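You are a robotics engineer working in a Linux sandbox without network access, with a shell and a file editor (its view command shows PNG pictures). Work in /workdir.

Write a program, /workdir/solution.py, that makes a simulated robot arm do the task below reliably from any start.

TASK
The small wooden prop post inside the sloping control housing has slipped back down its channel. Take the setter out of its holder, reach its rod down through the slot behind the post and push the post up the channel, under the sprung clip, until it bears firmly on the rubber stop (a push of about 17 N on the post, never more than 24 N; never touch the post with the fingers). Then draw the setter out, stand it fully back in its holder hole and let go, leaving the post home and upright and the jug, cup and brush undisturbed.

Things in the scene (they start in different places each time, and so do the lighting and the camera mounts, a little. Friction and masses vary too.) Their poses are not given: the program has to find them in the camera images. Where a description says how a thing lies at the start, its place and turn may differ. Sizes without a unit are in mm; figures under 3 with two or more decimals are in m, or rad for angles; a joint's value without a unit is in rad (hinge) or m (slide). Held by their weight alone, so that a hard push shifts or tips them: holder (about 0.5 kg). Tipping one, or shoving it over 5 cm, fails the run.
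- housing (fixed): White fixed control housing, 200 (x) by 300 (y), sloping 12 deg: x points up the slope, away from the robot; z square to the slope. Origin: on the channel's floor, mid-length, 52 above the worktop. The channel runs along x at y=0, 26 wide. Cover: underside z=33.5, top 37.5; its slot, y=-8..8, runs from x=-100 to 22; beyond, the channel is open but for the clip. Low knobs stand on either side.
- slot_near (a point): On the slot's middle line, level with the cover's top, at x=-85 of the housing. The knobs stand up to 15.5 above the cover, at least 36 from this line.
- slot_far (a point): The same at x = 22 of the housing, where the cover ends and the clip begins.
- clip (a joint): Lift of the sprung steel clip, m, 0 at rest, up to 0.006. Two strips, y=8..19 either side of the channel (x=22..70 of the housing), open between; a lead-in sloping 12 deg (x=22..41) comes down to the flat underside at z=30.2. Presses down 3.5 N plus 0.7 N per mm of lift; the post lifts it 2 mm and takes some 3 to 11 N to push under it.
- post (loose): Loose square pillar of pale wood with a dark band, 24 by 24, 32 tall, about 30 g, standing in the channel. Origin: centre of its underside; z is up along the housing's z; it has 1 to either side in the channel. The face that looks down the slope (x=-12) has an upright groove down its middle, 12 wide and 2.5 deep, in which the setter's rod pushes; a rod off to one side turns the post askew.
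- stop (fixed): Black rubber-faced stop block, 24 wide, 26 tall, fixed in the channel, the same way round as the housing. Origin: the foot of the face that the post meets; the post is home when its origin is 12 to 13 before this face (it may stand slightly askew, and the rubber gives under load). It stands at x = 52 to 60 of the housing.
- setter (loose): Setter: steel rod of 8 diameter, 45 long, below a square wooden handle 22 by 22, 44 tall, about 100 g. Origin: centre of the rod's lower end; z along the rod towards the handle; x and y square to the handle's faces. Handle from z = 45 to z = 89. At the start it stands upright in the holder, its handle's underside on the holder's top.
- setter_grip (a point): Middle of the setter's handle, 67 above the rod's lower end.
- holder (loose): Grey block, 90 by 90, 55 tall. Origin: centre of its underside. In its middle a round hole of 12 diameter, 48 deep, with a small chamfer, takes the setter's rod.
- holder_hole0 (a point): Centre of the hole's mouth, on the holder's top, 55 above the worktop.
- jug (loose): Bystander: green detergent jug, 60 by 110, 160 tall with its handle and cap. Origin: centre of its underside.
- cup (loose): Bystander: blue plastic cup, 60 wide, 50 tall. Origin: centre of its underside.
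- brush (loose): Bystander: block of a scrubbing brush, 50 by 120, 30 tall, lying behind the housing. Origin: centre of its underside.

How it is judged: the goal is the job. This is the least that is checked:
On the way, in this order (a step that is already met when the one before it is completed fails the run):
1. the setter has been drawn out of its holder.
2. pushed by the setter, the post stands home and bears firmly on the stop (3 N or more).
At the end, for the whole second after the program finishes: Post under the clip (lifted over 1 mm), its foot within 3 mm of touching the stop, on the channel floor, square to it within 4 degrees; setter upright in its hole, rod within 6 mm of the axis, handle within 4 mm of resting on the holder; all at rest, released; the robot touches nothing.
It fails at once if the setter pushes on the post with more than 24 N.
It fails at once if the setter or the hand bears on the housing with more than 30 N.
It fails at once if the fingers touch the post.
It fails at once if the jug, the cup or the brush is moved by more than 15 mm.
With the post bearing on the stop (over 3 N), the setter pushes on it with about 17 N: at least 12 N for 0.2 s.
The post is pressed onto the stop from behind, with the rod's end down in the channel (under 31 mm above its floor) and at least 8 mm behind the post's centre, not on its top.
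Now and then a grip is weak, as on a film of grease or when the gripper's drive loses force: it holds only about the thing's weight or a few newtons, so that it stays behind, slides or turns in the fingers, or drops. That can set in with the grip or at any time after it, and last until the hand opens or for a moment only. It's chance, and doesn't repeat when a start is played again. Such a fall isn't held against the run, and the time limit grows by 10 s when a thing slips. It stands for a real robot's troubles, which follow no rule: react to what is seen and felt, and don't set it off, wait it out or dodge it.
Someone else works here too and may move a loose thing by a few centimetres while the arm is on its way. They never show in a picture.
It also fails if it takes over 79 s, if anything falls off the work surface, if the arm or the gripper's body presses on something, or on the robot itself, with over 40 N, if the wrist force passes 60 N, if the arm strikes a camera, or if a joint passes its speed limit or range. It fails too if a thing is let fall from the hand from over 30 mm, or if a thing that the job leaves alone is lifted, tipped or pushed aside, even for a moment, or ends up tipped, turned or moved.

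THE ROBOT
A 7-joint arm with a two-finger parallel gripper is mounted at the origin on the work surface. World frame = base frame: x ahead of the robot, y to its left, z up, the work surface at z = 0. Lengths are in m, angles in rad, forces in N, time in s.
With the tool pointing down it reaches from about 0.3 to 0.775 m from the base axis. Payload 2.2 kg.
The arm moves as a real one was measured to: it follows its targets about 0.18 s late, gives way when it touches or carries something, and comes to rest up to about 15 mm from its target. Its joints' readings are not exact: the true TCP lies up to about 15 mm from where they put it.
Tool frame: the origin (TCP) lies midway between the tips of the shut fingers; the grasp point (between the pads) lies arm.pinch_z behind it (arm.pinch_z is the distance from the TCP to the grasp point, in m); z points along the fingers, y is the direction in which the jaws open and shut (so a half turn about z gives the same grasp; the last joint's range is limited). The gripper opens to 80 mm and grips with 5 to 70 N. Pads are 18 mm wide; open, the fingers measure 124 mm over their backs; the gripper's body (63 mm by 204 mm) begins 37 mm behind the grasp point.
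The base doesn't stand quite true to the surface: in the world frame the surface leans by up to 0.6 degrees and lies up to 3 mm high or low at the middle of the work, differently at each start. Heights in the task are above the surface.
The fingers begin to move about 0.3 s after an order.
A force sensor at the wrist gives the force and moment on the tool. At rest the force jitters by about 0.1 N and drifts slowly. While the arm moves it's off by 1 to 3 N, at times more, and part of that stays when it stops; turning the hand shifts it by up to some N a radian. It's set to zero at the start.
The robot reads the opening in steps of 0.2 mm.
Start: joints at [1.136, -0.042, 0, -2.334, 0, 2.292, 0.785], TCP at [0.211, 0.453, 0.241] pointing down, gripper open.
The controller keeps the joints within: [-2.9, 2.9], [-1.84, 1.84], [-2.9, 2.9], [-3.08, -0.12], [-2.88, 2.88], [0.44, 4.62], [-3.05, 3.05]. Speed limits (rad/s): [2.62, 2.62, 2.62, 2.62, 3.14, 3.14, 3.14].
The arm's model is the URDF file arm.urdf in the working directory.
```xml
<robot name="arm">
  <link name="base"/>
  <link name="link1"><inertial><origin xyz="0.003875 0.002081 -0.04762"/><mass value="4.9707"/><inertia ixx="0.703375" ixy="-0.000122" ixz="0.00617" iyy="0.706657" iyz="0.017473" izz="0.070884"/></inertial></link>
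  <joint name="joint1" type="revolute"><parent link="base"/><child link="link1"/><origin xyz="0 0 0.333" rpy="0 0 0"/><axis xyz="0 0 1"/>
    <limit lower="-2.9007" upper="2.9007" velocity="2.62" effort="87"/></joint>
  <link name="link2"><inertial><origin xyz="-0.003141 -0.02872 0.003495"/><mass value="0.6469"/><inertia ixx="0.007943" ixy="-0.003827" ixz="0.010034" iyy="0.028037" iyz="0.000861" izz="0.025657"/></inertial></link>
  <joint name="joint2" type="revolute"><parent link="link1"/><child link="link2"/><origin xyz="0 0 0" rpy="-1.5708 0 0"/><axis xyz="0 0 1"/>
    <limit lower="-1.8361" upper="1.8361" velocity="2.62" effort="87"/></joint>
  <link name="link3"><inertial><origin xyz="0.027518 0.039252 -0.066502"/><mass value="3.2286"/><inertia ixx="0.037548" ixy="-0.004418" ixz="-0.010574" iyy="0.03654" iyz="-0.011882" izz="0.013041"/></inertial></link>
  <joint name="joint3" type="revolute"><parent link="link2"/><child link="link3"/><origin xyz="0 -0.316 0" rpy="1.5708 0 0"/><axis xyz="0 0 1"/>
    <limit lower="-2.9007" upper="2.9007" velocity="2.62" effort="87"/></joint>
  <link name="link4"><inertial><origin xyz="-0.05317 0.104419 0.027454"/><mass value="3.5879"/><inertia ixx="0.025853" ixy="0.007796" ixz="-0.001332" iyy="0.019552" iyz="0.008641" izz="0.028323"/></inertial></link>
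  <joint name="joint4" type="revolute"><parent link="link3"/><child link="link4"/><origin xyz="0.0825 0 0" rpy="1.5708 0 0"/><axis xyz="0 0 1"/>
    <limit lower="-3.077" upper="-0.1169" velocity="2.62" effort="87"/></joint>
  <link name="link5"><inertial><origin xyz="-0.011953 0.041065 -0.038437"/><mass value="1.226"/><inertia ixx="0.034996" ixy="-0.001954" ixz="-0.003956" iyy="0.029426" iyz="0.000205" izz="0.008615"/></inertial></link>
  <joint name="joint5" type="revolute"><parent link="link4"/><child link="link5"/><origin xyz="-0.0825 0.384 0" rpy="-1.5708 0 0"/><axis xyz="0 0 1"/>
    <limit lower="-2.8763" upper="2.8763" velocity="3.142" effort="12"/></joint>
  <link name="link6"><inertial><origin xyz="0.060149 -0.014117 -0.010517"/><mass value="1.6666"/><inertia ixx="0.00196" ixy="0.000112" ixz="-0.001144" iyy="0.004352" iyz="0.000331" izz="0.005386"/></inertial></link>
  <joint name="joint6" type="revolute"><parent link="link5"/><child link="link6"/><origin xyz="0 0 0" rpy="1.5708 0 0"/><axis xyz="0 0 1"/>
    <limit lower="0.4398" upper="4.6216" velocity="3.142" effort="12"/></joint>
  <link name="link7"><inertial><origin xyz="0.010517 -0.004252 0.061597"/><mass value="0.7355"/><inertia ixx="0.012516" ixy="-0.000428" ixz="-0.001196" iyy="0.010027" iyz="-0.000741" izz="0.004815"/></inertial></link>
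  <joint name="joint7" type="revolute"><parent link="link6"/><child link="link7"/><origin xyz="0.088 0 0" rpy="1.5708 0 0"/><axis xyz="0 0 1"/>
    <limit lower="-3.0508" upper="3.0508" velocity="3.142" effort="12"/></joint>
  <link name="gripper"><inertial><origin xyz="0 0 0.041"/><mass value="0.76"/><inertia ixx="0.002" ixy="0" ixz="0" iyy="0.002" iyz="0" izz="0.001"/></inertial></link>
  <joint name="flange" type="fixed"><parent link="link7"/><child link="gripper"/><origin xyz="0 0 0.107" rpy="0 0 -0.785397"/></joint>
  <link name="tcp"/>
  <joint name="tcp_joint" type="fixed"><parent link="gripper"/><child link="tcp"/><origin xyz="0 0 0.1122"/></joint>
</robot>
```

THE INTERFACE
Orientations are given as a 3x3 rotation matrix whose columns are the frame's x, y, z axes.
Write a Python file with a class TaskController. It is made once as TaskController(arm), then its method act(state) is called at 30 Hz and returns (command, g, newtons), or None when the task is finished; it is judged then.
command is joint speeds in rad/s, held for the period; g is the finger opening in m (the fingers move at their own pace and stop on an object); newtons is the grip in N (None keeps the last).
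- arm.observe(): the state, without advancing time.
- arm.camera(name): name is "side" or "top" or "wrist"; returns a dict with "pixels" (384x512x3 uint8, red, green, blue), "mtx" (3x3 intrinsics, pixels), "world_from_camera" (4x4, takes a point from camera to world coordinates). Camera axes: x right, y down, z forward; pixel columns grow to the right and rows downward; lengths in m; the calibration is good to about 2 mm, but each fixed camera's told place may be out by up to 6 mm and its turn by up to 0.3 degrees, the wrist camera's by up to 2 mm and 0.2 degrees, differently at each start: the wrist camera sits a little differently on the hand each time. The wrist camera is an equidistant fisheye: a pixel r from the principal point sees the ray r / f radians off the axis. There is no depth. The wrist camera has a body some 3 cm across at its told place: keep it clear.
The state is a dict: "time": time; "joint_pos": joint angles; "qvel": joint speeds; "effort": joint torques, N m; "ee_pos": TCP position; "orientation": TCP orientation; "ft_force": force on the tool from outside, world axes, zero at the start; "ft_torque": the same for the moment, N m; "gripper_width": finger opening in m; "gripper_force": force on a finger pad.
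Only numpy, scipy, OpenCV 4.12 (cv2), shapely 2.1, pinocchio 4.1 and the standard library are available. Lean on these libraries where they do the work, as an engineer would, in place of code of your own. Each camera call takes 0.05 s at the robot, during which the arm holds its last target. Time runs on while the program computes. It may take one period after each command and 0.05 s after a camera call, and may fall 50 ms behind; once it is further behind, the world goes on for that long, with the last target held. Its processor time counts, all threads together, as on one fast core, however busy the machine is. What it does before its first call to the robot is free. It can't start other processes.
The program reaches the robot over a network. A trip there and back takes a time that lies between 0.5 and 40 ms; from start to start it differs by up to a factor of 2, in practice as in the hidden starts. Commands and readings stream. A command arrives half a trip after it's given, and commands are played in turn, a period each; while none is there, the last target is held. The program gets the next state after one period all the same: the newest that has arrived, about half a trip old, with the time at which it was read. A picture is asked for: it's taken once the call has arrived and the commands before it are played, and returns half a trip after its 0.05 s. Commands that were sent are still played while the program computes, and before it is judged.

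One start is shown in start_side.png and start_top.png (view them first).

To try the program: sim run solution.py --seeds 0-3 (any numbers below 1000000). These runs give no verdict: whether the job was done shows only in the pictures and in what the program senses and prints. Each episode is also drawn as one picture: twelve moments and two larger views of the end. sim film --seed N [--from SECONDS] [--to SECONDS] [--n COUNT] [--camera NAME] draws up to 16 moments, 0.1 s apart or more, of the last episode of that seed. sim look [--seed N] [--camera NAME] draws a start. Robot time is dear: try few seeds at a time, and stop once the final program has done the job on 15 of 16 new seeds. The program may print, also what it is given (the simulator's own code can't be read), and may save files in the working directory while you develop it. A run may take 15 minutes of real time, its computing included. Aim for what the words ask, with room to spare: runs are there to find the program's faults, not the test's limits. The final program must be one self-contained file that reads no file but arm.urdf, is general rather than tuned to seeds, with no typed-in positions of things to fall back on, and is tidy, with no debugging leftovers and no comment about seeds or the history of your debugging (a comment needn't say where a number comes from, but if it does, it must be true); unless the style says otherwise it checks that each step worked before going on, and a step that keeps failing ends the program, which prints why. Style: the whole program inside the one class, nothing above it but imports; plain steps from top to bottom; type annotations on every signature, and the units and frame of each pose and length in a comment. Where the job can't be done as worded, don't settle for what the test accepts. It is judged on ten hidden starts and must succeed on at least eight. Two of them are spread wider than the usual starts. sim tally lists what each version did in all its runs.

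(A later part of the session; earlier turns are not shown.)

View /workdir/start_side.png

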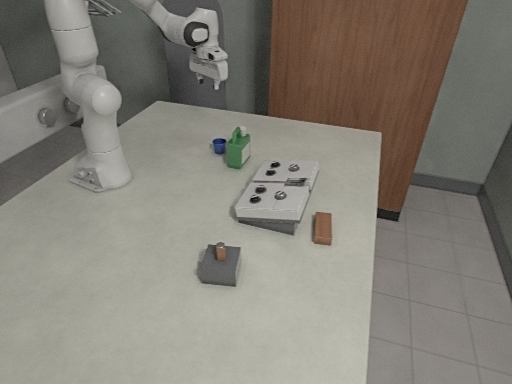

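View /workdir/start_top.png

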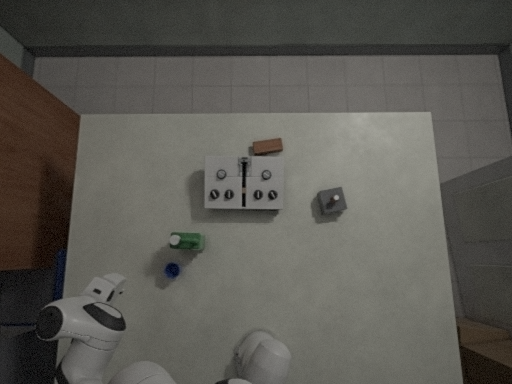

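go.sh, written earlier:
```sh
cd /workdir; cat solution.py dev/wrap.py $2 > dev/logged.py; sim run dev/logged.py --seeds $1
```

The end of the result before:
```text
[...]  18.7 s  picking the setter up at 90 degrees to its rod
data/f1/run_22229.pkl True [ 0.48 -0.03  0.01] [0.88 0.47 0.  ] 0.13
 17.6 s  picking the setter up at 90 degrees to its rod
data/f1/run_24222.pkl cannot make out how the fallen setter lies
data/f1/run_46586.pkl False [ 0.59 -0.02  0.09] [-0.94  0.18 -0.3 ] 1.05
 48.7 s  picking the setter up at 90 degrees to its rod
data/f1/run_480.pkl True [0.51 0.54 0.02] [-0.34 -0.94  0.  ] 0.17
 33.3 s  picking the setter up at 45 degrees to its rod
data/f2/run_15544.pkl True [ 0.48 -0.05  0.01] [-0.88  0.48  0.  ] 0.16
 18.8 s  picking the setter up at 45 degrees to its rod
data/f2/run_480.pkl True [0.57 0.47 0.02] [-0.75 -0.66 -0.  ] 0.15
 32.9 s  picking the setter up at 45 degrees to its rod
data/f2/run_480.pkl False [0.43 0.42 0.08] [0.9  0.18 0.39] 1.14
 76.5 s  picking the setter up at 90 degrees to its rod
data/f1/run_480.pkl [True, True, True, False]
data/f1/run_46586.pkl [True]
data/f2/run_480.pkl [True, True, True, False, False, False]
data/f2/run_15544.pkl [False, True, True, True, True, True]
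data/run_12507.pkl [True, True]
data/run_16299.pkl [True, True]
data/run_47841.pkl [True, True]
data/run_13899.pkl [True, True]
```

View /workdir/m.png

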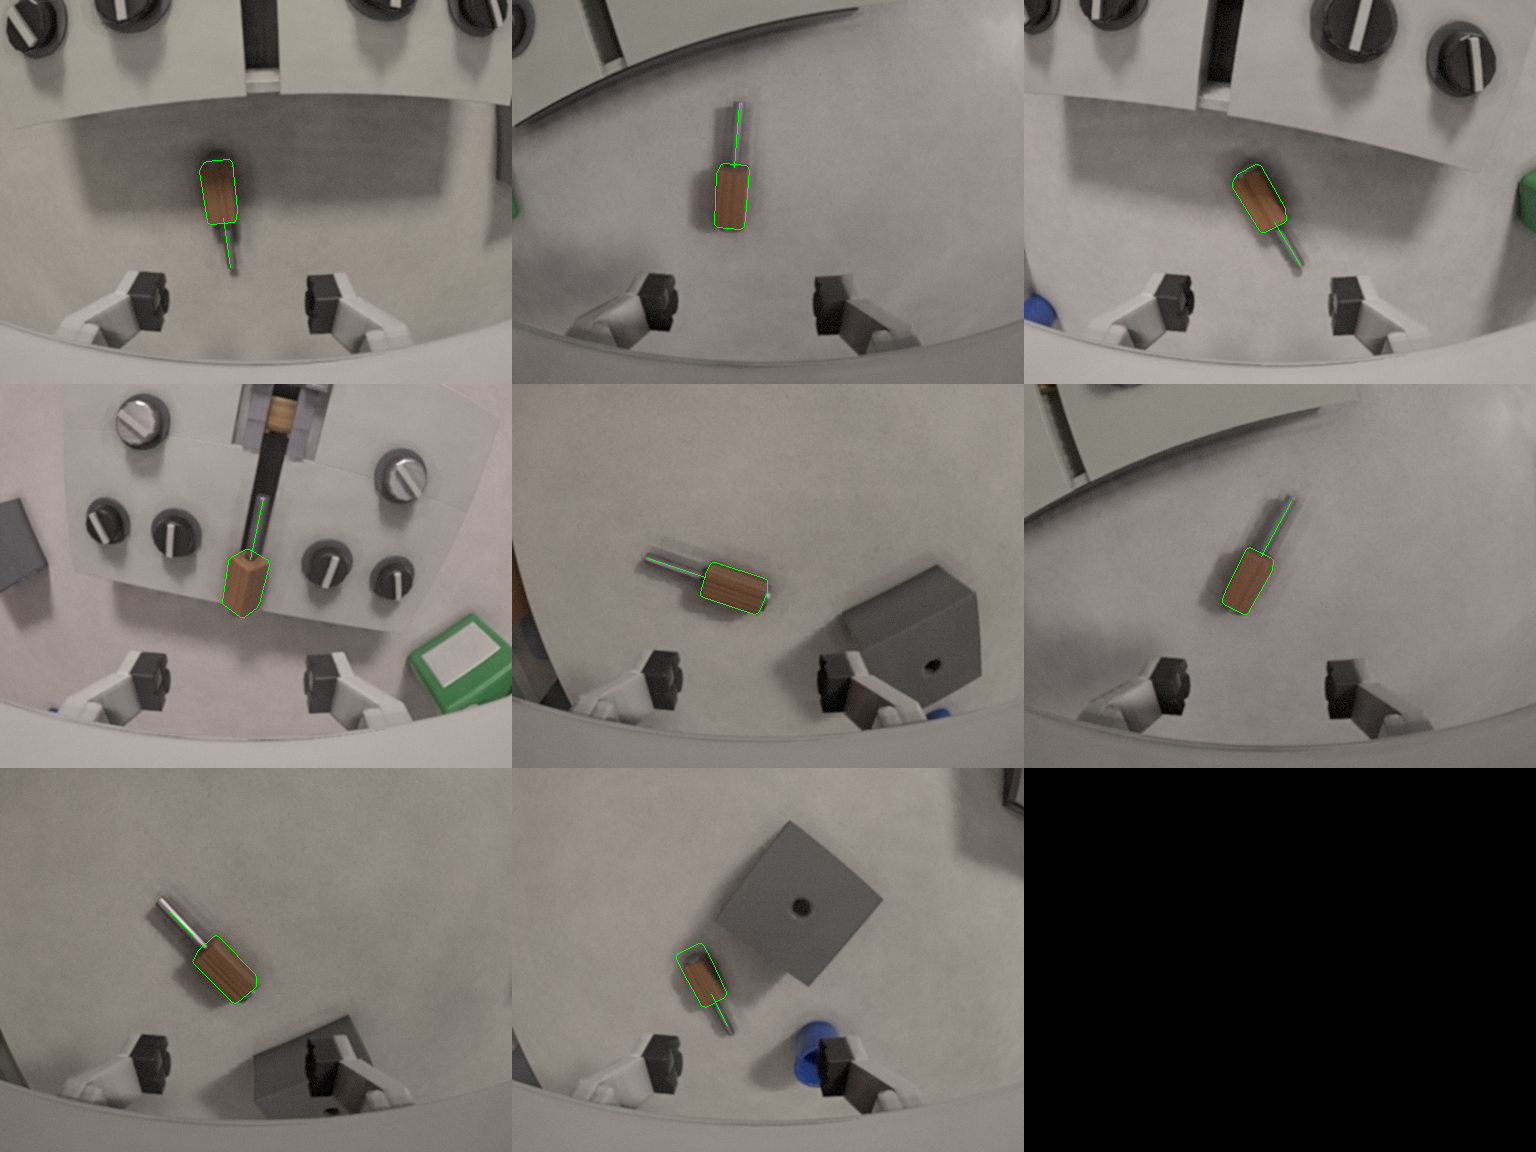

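```bash
cd /workdir && sed -n 1,480p solution.py
```

```bash
cd /workdir && sed -n 480,1000p solution.py
```

```bash
cd /workdir && cat dev/go.sh dev/wrap.py dev/f1.py; sim tally
```

```text
from collections import deque
from collections.abc import Callable, Generator, Sequence
from itertools import product
from typing import Any

import cv2
import numpy as np
import pinocchio as pin
from scipy.optimize import differential_evolution, least_squares


class TaskController:
    """Takes the setter, pushes the post home with it and stands it back in its holder.

    Units: m, rad, N and s; places in pictures are in pixels. A pose is a 4x4 matrix.
    Frames:
      world    the robot's base, as the joint readings tell it. They are not exact, so each thing
               is measured again with the wrist camera from close by before it is touched.
      tool     at the TCP; z along the fingers, y along the jaws, x towards the wrist camera.
      housing  on the channel's floor, mid-length; x up the channel, z square to the slope.
      hole     at the mouth of the holder's hole; z up.
      handle   at the middle of the setter's handle; z from the rod towards the cap.
      tip      the handle frame moved to the rod's lower end.
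    Each step is a generator that yields once per control period.
    """

    Step = Generator[None, None, Any]
    Picture = dict[str, Any]
    Edges = tuple[np.ndarray, list[np.ndarray], float]  # image, outlines, least step across an edge

    class Dropped(Exception):
        """The setter is neither in the hand nor in its holder."""

    DT = 1 / 30  # s

    # The arm's own servo and its joint friction, fitted to recorded moves.
    JOINT_STIFFNESS = np.array([40, 30, 50, 25, 35, 25, 10.0])  # N m / rad
    JOINT_DAMPING = np.array([4, 6, 5, 5, 3, 2, 1.0])  # N m s / rad
    FLANGE_STIFFNESS = np.array([400, 400, 400, 15, 15, 15.0])  # N / m, then N m / rad
    FLANGE_DAMPING = np.array([37, 37, 37, 2, 2, 2.0])  # N s / m, then N m s / rad
    FRICTION = np.array([0.72, 1.18, 0.61, 1.0, 0.83, 0.57, 0.5])  # N m

    # Shapes. The knobs' layout was measured in wrist pictures.
    COVER = 0.0375  # m, housing z of the cover's top
    KNOBS = [(x, s * y) for x, y in ((-0.045, 0.055), (-0.045, 0.11), (0.03, 0.085)) for s in (1, -1)]  # m, housing
    KNOB_RADIUS = 0.019  # m
    HOLDER_HEIGHT = 0.055  # m
    TIP = np.array([0, 0, -0.067, 1])  # m, handle frame: the rod's lower end
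    SEAT = 0.022  # m, hole z of the handle's middle when it rests on the holder

    GRIP = 70.0  # N on a pad
    OPEN = 0.055  # m between the pads
    AJAR = 0.034  # m between the pads: clear of the handle, but it cannot topple
    PUSH = 17.0  # N on the post
    PUSH_HEIGHT = 0.015  # m, housing z of the rod's end while it pushes

    def __init__(self, arm: Any) -> None:
        self.arm = arm
        self.model = pin.buildModelFromUrdf("arm.urdf")
        self.data = self.model.createData()
        self.tcp, self.flange = self.model.getFrameId("tcp"), self.model.getFrameId("gripper")
        self.wood, self.cap = self._handle_shape()  # m, handle frame
        self.hand_points = self._hand_shape()  # m, tool frame
        self.upright_grip = self._pose([0, 0, -arm.pinch_z]) @ np.diag([1, -1, -1, 1.0])  # handle in the tool frame
        self.held = self.upright_grip  # handle in the tool frame, as last seen
        self.opening = self.OPEN  # m
        self.forces = deque(maxlen=4)  # N, world: the latest wrist readings
        self.trail = deque(maxlen=4)  # rad: the latest planned joint angles
        self.bias = np.zeros(7)  # N m: the outer loop's integral
        # Height (m, world) and lean (rad about world x and y) of the holder's top, each time it was seen.
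        # The joint readings err differently with the hand aslant, so those sightings are kept apart.
        self.sightings = {"upright": [], "aslant": []}
        self.holder_yaw = 0.0  # rad, world
        self.post_home = False
        self.steps = self._job()

    def act(self, state: dict[str, Any]) -> tuple[np.ndarray, float, float] | None:
        self.state = state
        self.forces.append(np.array(state["ft_force"]))
        if not self.trail:
            self.plan = np.array(state["joint_pos"])  # rad: where the joints should be
            self.target = self.plan.copy()  # rad: what the arm has been told
            self.trail.extend([self.plan] * 4)
        try:
            next(self.steps)
        except StopIteration:
            return None
        except RuntimeError as why:
            self._say(f"giving up: {why}")
            return None
        return self._servo(), self.opening, self.GRIP

    def _say(self, text: str) -> None:
        print(f"{self.state['time']:5.1f} s  {text}")

    # ------------------------------------------------------------------ the job

    def _job(self) -> Step:
        self._survey()
        fallen = False
        for _ in range(7):
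            try:
                if fallen and (yield from self._pick_up_fallen()):
                    yield from self._put_back()
                fallen = False
                handle = yield from self._inspect_holder()
                if self.post_home:
                    self._say("done: the post is home and the setter stands in its holder")
                    return
                if (yield from self._take_setter(handle)):
                    yield from self._push_post()
                    yield from self._put_back()
            except self.Dropped as why:
                self._say(str(why))
                fallen = True
        raise RuntimeError("too many tries")

    def _survey(self) -> None:
        """Find everything roughly with the fixed cameras."""
        top, side = self.arm.camera("top"), self.arm.camera("side")
        self.mount = np.linalg.solve(self._hand(), self._look()["world_from_camera"])  # camera in the tool frame
        self.housing = self._spot_housing(top)  # world
        self.hole = self._pose(self._spot_handle(top, side) - [0, 0, self.SEAT])  # world
        # Jug (green) and cup (blue): world x and y, radius and height, in m.
        self.bystanders = [(self._spot_colour(top, 1, 0.10), 0.085, 0.165), (self._spot_colour(top, 2, 0.04), 0.045, 0.055)]

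    def _inspect_holder(self) -> Step:
        """Check from above that the setter stands in its holder; return the handle's world pose."""
        self.opening, self.held = self.OPEN, self.upright_grip
        above = self._pose(self.hole[:3, 3] + [0, 0, 0.09], self._yaw(self.housing) + np.pi / 2)
        yield from self._travel(self._holding(above))
        for _ in range(2):
            yield from self._wait(0.25)
            handle = self._see_standing(self._look())
            if handle is not None:
                return handle
        raise self.Dropped("the setter is not standing in its holder")

    def _take_setter(self, handle: np.ndarray) -> Step:
        """Grip the handle (world pose) and draw the rod out of the hole; return whether that worked."""
        lifts = (0.08, 0.04, 0.0) if len(self.sightings["upright"]) < 3 else (0.04, 0.0)
        for lift in lifts:  # m above the grip, with a new look at each
            goal = handle @ self._pose([0, 0, lift]) @ np.linalg.inv(self.upright_grip)
            arrived = yield from self._move(goal, 0.1 if lift else 0.05)
            yield from self._settle()
            handle = self._see_standing(self._look(), with_holder=lift > 0)
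            if not arrived or handle is None:
                break
        else:
            self.held = np.linalg.solve(self._hand(), handle)
            if np.linalg.norm((self.held - self.upright_grip)[:3, 3]) < 0.005 and (yield from self._close_hand()):
                yield from self._shift(0.015, 0.05)
                if self._grip_unchanged(self._look()) and (yield from self._shift(0.045, 0.12)):
                    self._say("setter drawn out of its holder")
                    return True
                yield from self._move(goal, 0.03, limit=3)
        self._say("no good hold on the setter: starting again")
        yield from self._let_go()
        return False

    def _push_post(self) -> Step:
        """Reach down behind the post, push it home and draw the rod out again."""
        yield from self._travel(self._in_slot(-0.05, 0.085))
        if not (yield from self._enter_slot()):
            raise RuntimeError("the rod will not go into the slot")
        pressed = False
        for _ in range(4):
            if not self._grip_fit_for_work():
                yield from self._regrip_in_slot()
            elif not pressed:
                pressed = yield from self._press()
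            else:
                break
        yield from self._move(self._in_slot(self._tip_x(), 0.052), 0.08, limit=15)
        picture = self._look()
        self._see_housing(picture)
        front = self._see_post(picture)[1]
        self.post_home = pressed and front > 0.050
        self._say(f"the post's front is at x = {1000 * front:.1f} mm: {'home' if self.post_home else 'not home'}")

    def _enter_slot(self) -> Step:
        """Lower the rod through the slot just behind the post; return whether it went in."""
        for _ in range(3):
            yield from self._wait(0.15)
            for look in range(4):
                picture = self._look()
                self._see_housing(picture, search=look == 0)
                self._grip_unchanged(picture)
                entry = np.clip(self._see_post(picture)[0] - 0.014, -0.092, 0.02)  # m, housing x
                goal = self._in_slot(entry, self.COVER + 0.008)
                close = np.linalg.norm((goal - self._hand())[:3, 3]) < 0.004
                yield from self._move(goal)
                yield from self._settle()
                if close:
                    break
            if close and (yield from self._move(self._in_slot(entry, self.PUSH_HEIGHT), 0.03, limit=6)):
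                return True
            self._say("the rod missed the slot")
            yield from self._move(self._in_slot(entry, 0.07), limit=15)
        return False

    def _press(self) -> Step:
        """Push up the channel until the force has stood at PUSH for a while, then back off.

        Returns whether that happened with the post as far up as the stop."""
        yield from self._wait(0.25)
        zero, unloaded, deadline = np.mean(self.forces, axis=0), self.bias.copy(), self.state["time"] + 14
        aim = self._tip_x()  # m, housing x that the rod's end is steered to
        speed, firm_for, next_look = 0.0, 0.0, aim
        while firm_for < 0.8 and self.state["time"] < deadline:
            x = self._tip_x()
            force = (zero - self.state["ft_force"]) @ self.housing[:3, 0]
            if x > 0.044 or not self._pads_firm():
                break
            if next_look <= x < 0.022:
                picture, next_look = self._look(), x + 0.014
                self._see_housing(picture)
                if not self._grip_unchanged(picture):
                    break
            lead = np.clip(0.0012 * (self.PUSH + 0.5 - force), -0.004, 0.008)  # m that the aim runs ahead of the rod
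            speed += 0.4 * (np.clip(5 * (x + lead - aim), -0.02, 0.025 if x < 0.018 else 0.012) - speed)
            aim += speed * self.DT
            self.plan = self._ik(self._in_slot(aim, self.PUSH_HEIGHT), self.plan)
            firm_for = firm_for + self.DT if force > self.PUSH - 1.5 else 0.0
            yield
        self._say(f"push ended at x = {1000 * x:.1f} mm with {force:.1f} N")
        loaded, start = self.bias.copy(), self.plan
        end = self._ik(self._pose(-0.009 * self.housing[:3, 0]) @ self._hand(), start)
        for share in self._ease(np.linspace(0, 1, 27)):
            self.bias, self.plan = loaded + share * (unloaded - loaded), start + share * (end - start)
            yield
        return firm_for >= 0.8 and x > 0.024

    def _regrip_in_slot(self) -> Step:
        """Stand the rod on the channel's floor, where the slot and the fingers keep it up, and grip it afresh."""
        self._say("the grip is weak or has slipped: gripping again in the slot")
        x = self._tip_x()
        yield from self._move(self._in_slot(x, 0.0), 0.02, limit=3)
        self.opening, self.held = self.AJAR, self.upright_grip
        yield from self._wait(0.45)
        yield from self._move(self._in_slot(x, 0.001), 0.04)
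        if not (yield from self._close_hand()):
            raise RuntimeError("cannot get a firm grip on the setter")
        yield from self._move(self._in_slot(self._tip_x(), self.PUSH_HEIGHT), 0.03)
        yield from self._settle()

    def _put_back(self) -> Step:
        """Stand the held setter in the hole and let go."""
        headings = self._yaw(self.housing) + np.radians([90, 60, 120, 30, 150, 0, 180, -30, -60, -90, -120, -150])
        heading = next((h for h in headings if self._can_reach(self._over_hole(-0.045, h))), headings[0])
        # The first look is from where the rod and the handle do not hide the hole.
        height, back = (0.045, 0.02) if self._aslant() else (0.075, -0.03)  # m, hole frame
        yield from self._travel(self._over_hole(height, heading, back))
        for aside in (0.0, 0.003, -0.003, 0.0):  # m along the handle's x, which the camera judges least well
            yield from self._line_up_with_hole(heading, aside)
            if (yield from self._shift(-0.017, 0.025, limit=4)) and (yield from self._shift(-0.029, 0.06, limit=6)):
                yield from self._shift(-0.011, 0.01, limit=3)
            depth = (self.hole[:, 3] - self._tip())[2]  # m
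            if 0.038 < depth < 0.051 or depth > 0.038 and not self._pads_firm():
                self._say(f"rod {1000 * depth:.1f} mm down the hole: letting go")
                yield from self._let_go()
                return
            self._say("the rod missed the hole")
            yield from self._shift(depth + 0.03, 0.06, limit=15)
        raise RuntimeError("the rod will not go into the hole")

    def _line_up_with_hole(self, heading: float, aside: float) -> Step:
        """Bring the rod's end to just above the hole, as seen from close by; arguments as in _over_hole."""
        yield from self._wait(0.15)
        for look in range(5):
            picture = self._look()
            self._grip_unchanged(picture)
            seen = self._see_hole(picture)
            if not seen:
                self._say("the hole is not to be seen: looking from elsewhere")
                yield from self._move(self._over_hole(0.05, heading, 0.025 * (-1) ** look))
                yield from self._settle()
                continue
            hover = self._over_hole(0.028, heading, aside)
            close = np.linalg.norm((hover - self._hand())[:3, 3]) < 0.008
            yield from self._move(self._over_hole(0.007, heading, aside) if close else hover)
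            yield from self._settle()
            if close:
                return
        raise RuntimeError("cannot line the rod up with the hole")

    # ------------------------------------------------------------------ after a drop

    def _pick_up_fallen(self) -> Step:
        """Find the dropped setter and pick it up; return False if it has fallen back into its hole.

        It is gripped aslant, so that it can be stood in the hole with the hand slanting the other way.
        If it does not lie flat with room for that, it is first moved to a free place on the worktop."""
        self.opening, self.held = self.OPEN, self.upright_grip
        midway = (self.hole[:3, 3] + self.housing[:3, 3]) / 2
        yield from self._travel(self._holding(self._pose(midway + [0, 0, 0.22])))
        yield from self._wait(0.2)
        spot = self._spot_fallen(self._look())  # world
        for _ in range(3):
            self.held = self.upright_grip
            yield from self._travel(self._holding(self._pose(spot + [0, 0, 0.04], self._yaw(self._hand()))))
            yield from self._wait(0.2)
            picture = self._look()
            if np.linalg.norm((spot - self.hole[:3, 3])[:2]) < 0.04 and self._see_standing(picture) is not None:
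                return False
            handle, flat = self._see_fallen(picture)  # world
            slants = (45, 55) * flat + (90, -90, 75, -75, 110, -110, 50, -50, 25, -25, 0, -135)
            slant = yield from self._grip_fallen(handle, slants)
            if flat and slant in (45, 55) and self._pads_firm():
                return True
            spot = yield from self._lay_down()
        raise RuntimeError("cannot get a grip from which to stand the setter up")

    def _grip_fallen(self, handle: np.ndarray, slants: Sequence[int]) -> Step:
        """Grip and lift the handle (world pose) with the first of the slants (degrees) that has room, and return that."""
        faces = [side + off for off in (0, 15, -15, 30, -30) for side in (0, 90, 180, 270)]  # degrees about the rod
        for lift, slant, face in product((0.004, 0.011), slants, np.radians(faces)):  # lift: m above the handle's middle
            grip = self._pose([0, 0, 0], face) @ np.linalg.inv(self._slanted_grip(slant))  # tool in the handle frame
            goal = self._pose([0, 0, lift]) @ handle @ grip
            if abs(goal[2, 1]) < 0.3 and self._can_reach(goal):
                break
        else:
            raise RuntimeError("the fallen setter lies where the hand cannot get at it")
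        self._say(f"picking the setter up at {slant} degrees to its rod")
        self.opening = 0.046
        yield from self._travel(self._pose([0, 0, 0.025]) @ goal @ self._pose([0, 0, -0.02]))
        yield from self._settle()
        handle = self._see_fallen_again(self._look(), handle)
        goal = self._pose([0, 0, lift]) @ handle @ grip
        yield from self._move(self._pose([0, 0, 0.02]) @ goal)
        yield from self._move(goal, 0.03, limit=4)
        self.held = np.linalg.solve(self._hand(), handle @ self._pose([0, 0, 0], face))
        if not (yield from self._close_hand(widest=0.032)):
            raise self.Dropped("no good hold on the fallen setter")
        yield from self._shift(0.04, 0.1, limit=12)
        if self.state["gripper_width"] < 0.015:
            raise self.Dropped("the fallen setter has slid out of the fingers")
        return slant

    def _lay_down(self) -> Step:
        """Lay the held setter where it can be gripped aslant; return that place (m, world)."""
        level, options = self.hole[2, 3] - self.HOLDER_HEIGHT + 0.011, []  # m, world z of a lying handle's middle
        for bearing, reach, turn in product(np.arange(-1.0, 1.01, 0.2), (0.4, 0.5), np.arange(-1.8, 1.9, 0.6)):
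            place = self._pose([0, 0, 0], bearing) @ self._pose([reach, 0, level], turn, np.pi / 2)
            rolled = [place @ self._pose([0, 0, 0], roll) @ np.linalg.inv(self.held) for roll in (0, np.pi)]
            options.append((min(rolled, key=lambda hand: hand[2, 2]), place))
        for goal, place in sorted(options, key=lambda option: np.linalg.norm((option[0] - self._hand())[:3] * [0.1, 0.1, 0.1, 1])):
            regrip = self._pose([0, 0, 0.004]) @ place @ np.linalg.inv(self._slanted_grip(45))
            if self._can_reach(regrip, 0.04) and self._can_reach(self._pose([0, 0, 0.008]) @ goal):
                yield from self._travel(self._pose([0, 0, 0.025]) @ goal)
                yield from self._shift(-0.033, 0.03, limit=4)
                yield from self._let_go()
                return place[:3, 3]
        raise RuntimeError("there is no free place to lay the setter down")

    # ------------------------------------------------------------------ the grip

    def _close_hand(self, widest: float = 0.0235) -> Step:
        """Close on the handle while it rests on something and measure how it sits; return whether the pads press firmly."""
        for _ in range(3):
            self.opening = 0.0
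            yield from self._wait(1.05)
            if self._pads_firm(widest):
                self.held = self._see_held(self._look(), np.array([0.003, 0.004, 0.002, 0.02, 0.04, 0.1]))
                return True
            self._say(f"poor grip ({self.state['gripper_force']:.0f} N at {1000 * self.state['gripper_width']:.0f} mm): opening")
            self.opening = self.AJAR
            yield from self._wait(0.6)
        return False

    def _let_go(self) -> Step:
        self.opening = self.OPEN
        yield from self._wait(0.7)
        if self.state["gripper_width"] < 0.03:
            raise RuntimeError("the hand does not open")
        yield from self._shift(0.05, limit=15)

    def _pads_firm(self, widest: float = 0.0235) -> bool:
        """Whether the pads press with their full force on something from the handle's width up to widest (m)."""
        return self.state["gripper_force"] > 0.8 * self.GRIP and 0.019 < self.state["gripper_width"] < widest

    def _aslant(self) -> bool:
        """Whether the held rod is more than about 35 degrees off the fingers' direction."""
        return bool(self.held[2, 2] > -0.82)

    def _grip_unchanged(self, picture: Picture) -> bool:
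        """Measure the setter in the fingers again; return whether it has stayed where it was."""
        seen = self._see_held(picture, np.array([0.005, 0.002, 0.005, 0.01, 0.1, 0.01]))
        slip = np.linalg.norm((seen - self.held) @ self.TIP)  # m
        if slip > 0.004:
            self._say(f"the setter has slipped {1000 * slip:.0f} mm in the fingers")
            self.held = seen
            return False
        self.held = pin.SE3.Interpolate(pin.SE3(self.held), pin.SE3(seen), 0.3).homogeneous
        return self._pads_firm()

    def _grip_fit_for_work(self) -> bool:
        self._grip_unchanged(self._look())
        return self._pads_firm() and np.linalg.norm((self.held - self.upright_grip)[:3, 3]) < 0.011

    def _slanted_grip(self, slant: float) -> np.ndarray:
        """Handle in the tool frame, with the rod turned towards the camera by slant (degrees)."""
        return self.upright_grip @ self._pose([0, 0, 0], 0, np.radians(slant))

    # ------------------------------------------------------------------ poses

    @staticmethod
    def _pose(position: Sequence[float] | np.ndarray, yaw: float = 0.0, rise: float = 0.0) -> np.ndarray:
        """Pose at position (m), turned by yaw about z, its x axis then raised by rise (rad)."""
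        return pin.SE3(pin.rpy.rpyToMatrix(0, -rise, yaw), np.array(position, float)).homogeneous

    @staticmethod
    def _nudge(pose: np.ndarray, change: np.ndarray) -> np.ndarray:
        """The pose shifted along (m), then turned about (rad), its own x, y and z."""
        return pose @ pin.SE3(pin.rpy.rpyToMatrix(-change[3:]).T, change[:3]).homogeneous

    @staticmethod
    def _yaw(pose: np.ndarray) -> float:
        return float(np.arctan2(pose[1, 0], pose[0, 0]))

    def _hand(self) -> np.ndarray:
        """Tool pose in the world, as read."""
        return pin.SE3(np.asarray(self.state["orientation"]), np.asarray(self.state["ee_pos"])).homogeneous

    def _tip(self) -> np.ndarray:
        """The rod's end in the world (m, homogeneous)."""
        return self._hand() @ self.held @ self.TIP

    def _tip_x(self) -> float:
        """Housing x of the rod's end (m)."""
        return float(np.linalg.solve(self.housing, self._tip())[0])

    def _holding(self, tip: np.ndarray) -> np.ndarray:
        """Tool pose that puts the held setter's tip frame at tip (both in the world)."""
        return tip @ self._pose(-self.TIP[:3]) @ np.linalg.inv(self.held)

    def _in_slot(self, x: float, z: float) -> np.ndarray:
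        """Tool pose (world) with the rod's end at x, z of the housing (m).

        The rod leans back, so that its end pushes the post at mid-height, and the jaws
        lie along the slot, so that the pads take the push by pressure rather than friction."""
        lean = self._pose([x, 0, z], 0, np.radians(4))
        return self._holding(self.housing @ lean @ self._pose([0, 0, 0], np.pi / 2))

    def _over_hole(self, height: float, heading: float, aside: float = 0.0) -> np.ndarray:
        """Tool pose (world) with the rod upright and its end height (m) above the hole's mouth."""
        return self._holding(self.hole @ self._pose([0, 0, height], heading) @ self._pose([aside, 0, 0]))

    # ------------------------------------------------------------------ room to move

    @staticmethod
    def _hand_shape() -> np.ndarray:
        """Points on the outside of the fingers, the gripper's body, the camera and the wrist (m, tool frame)."""
        fingers = [*product((-0.009, 0.009), (-0.03, -0.02, 0.02, 0.03), [0]), *product((-0.012, 0.012), (-0.043, 0.043), [-0.03])]
        body = product((-0.032, 0, 0.032), np.linspace(-0.104, 0.104, 11), (-0.044, -0.11))
        camera = product((0.055, 0.092), (-0.01, 0.027), (-0.075, -0.11))
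        wrist = [(0.06 * np.cos(a), 0.06 * np.sin(a), z) for a in np.arange(8) * np.pi / 4 for z in (-0.14, -0.22)]
        return np.array([*fingers, *body, *camera, *wrist])

    def _ground(self, points: np.ndarray, margin: float = 0.0) -> np.ndarray:
        """World z (m) of whatever is under each point (m, world), with every thing widened by margin (m)."""
        worktop = self.hole[2, 3] - self.HOLDER_HEIGHT
        normal, cover = self.housing[:3, 2], self.housing @ [0, 0, self.COVER, 1]
        slope = cover[2] - (points[:, :2] - cover[:2]) @ normal[:2] / normal[2]
        x, y, _ = ((np.c_[points[:, :2], slope] - cover[:3]) @ self.housing[:3, :3]).T
        raised = (abs(y) < 0.025 + margin) & (x > 0.065 - margin)
        for knob_x, knob_y in self.KNOBS:
            raised |= np.hypot(x - knob_x, y - knob_y) < 0.015 + margin
        height = np.where((abs(x) < 0.1 + margin) & (abs(y) < 0.15 + margin), slope + 0.0155 * raised, worktop)
        on_holder = abs((points[:, :2] - self.hole[:2, 3]) @ pin.rpy.rpyToMatrix(0, 0, self.holder_yaw)[:2, :2])
        height[on_holder.max(axis=1) < 0.045 + margin] = self.hole[2, 3]
        for centre, radius, tall in self.bystanders:
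            near = np.linalg.norm(points[:, :2] - centre, axis=1) < radius + margin
            height[near] = np.maximum(height[near], worktop + tall)
        return height

    def _clearance(self, hand: np.ndarray, margin: float) -> float:
        """Least height (m) of the hand at this world pose above the things under it."""
        points = self.hand_points @ hand[:3, :3].T + hand[:3, 3]
        return float((points[:, 2] - self._ground(points, margin)).min())
```

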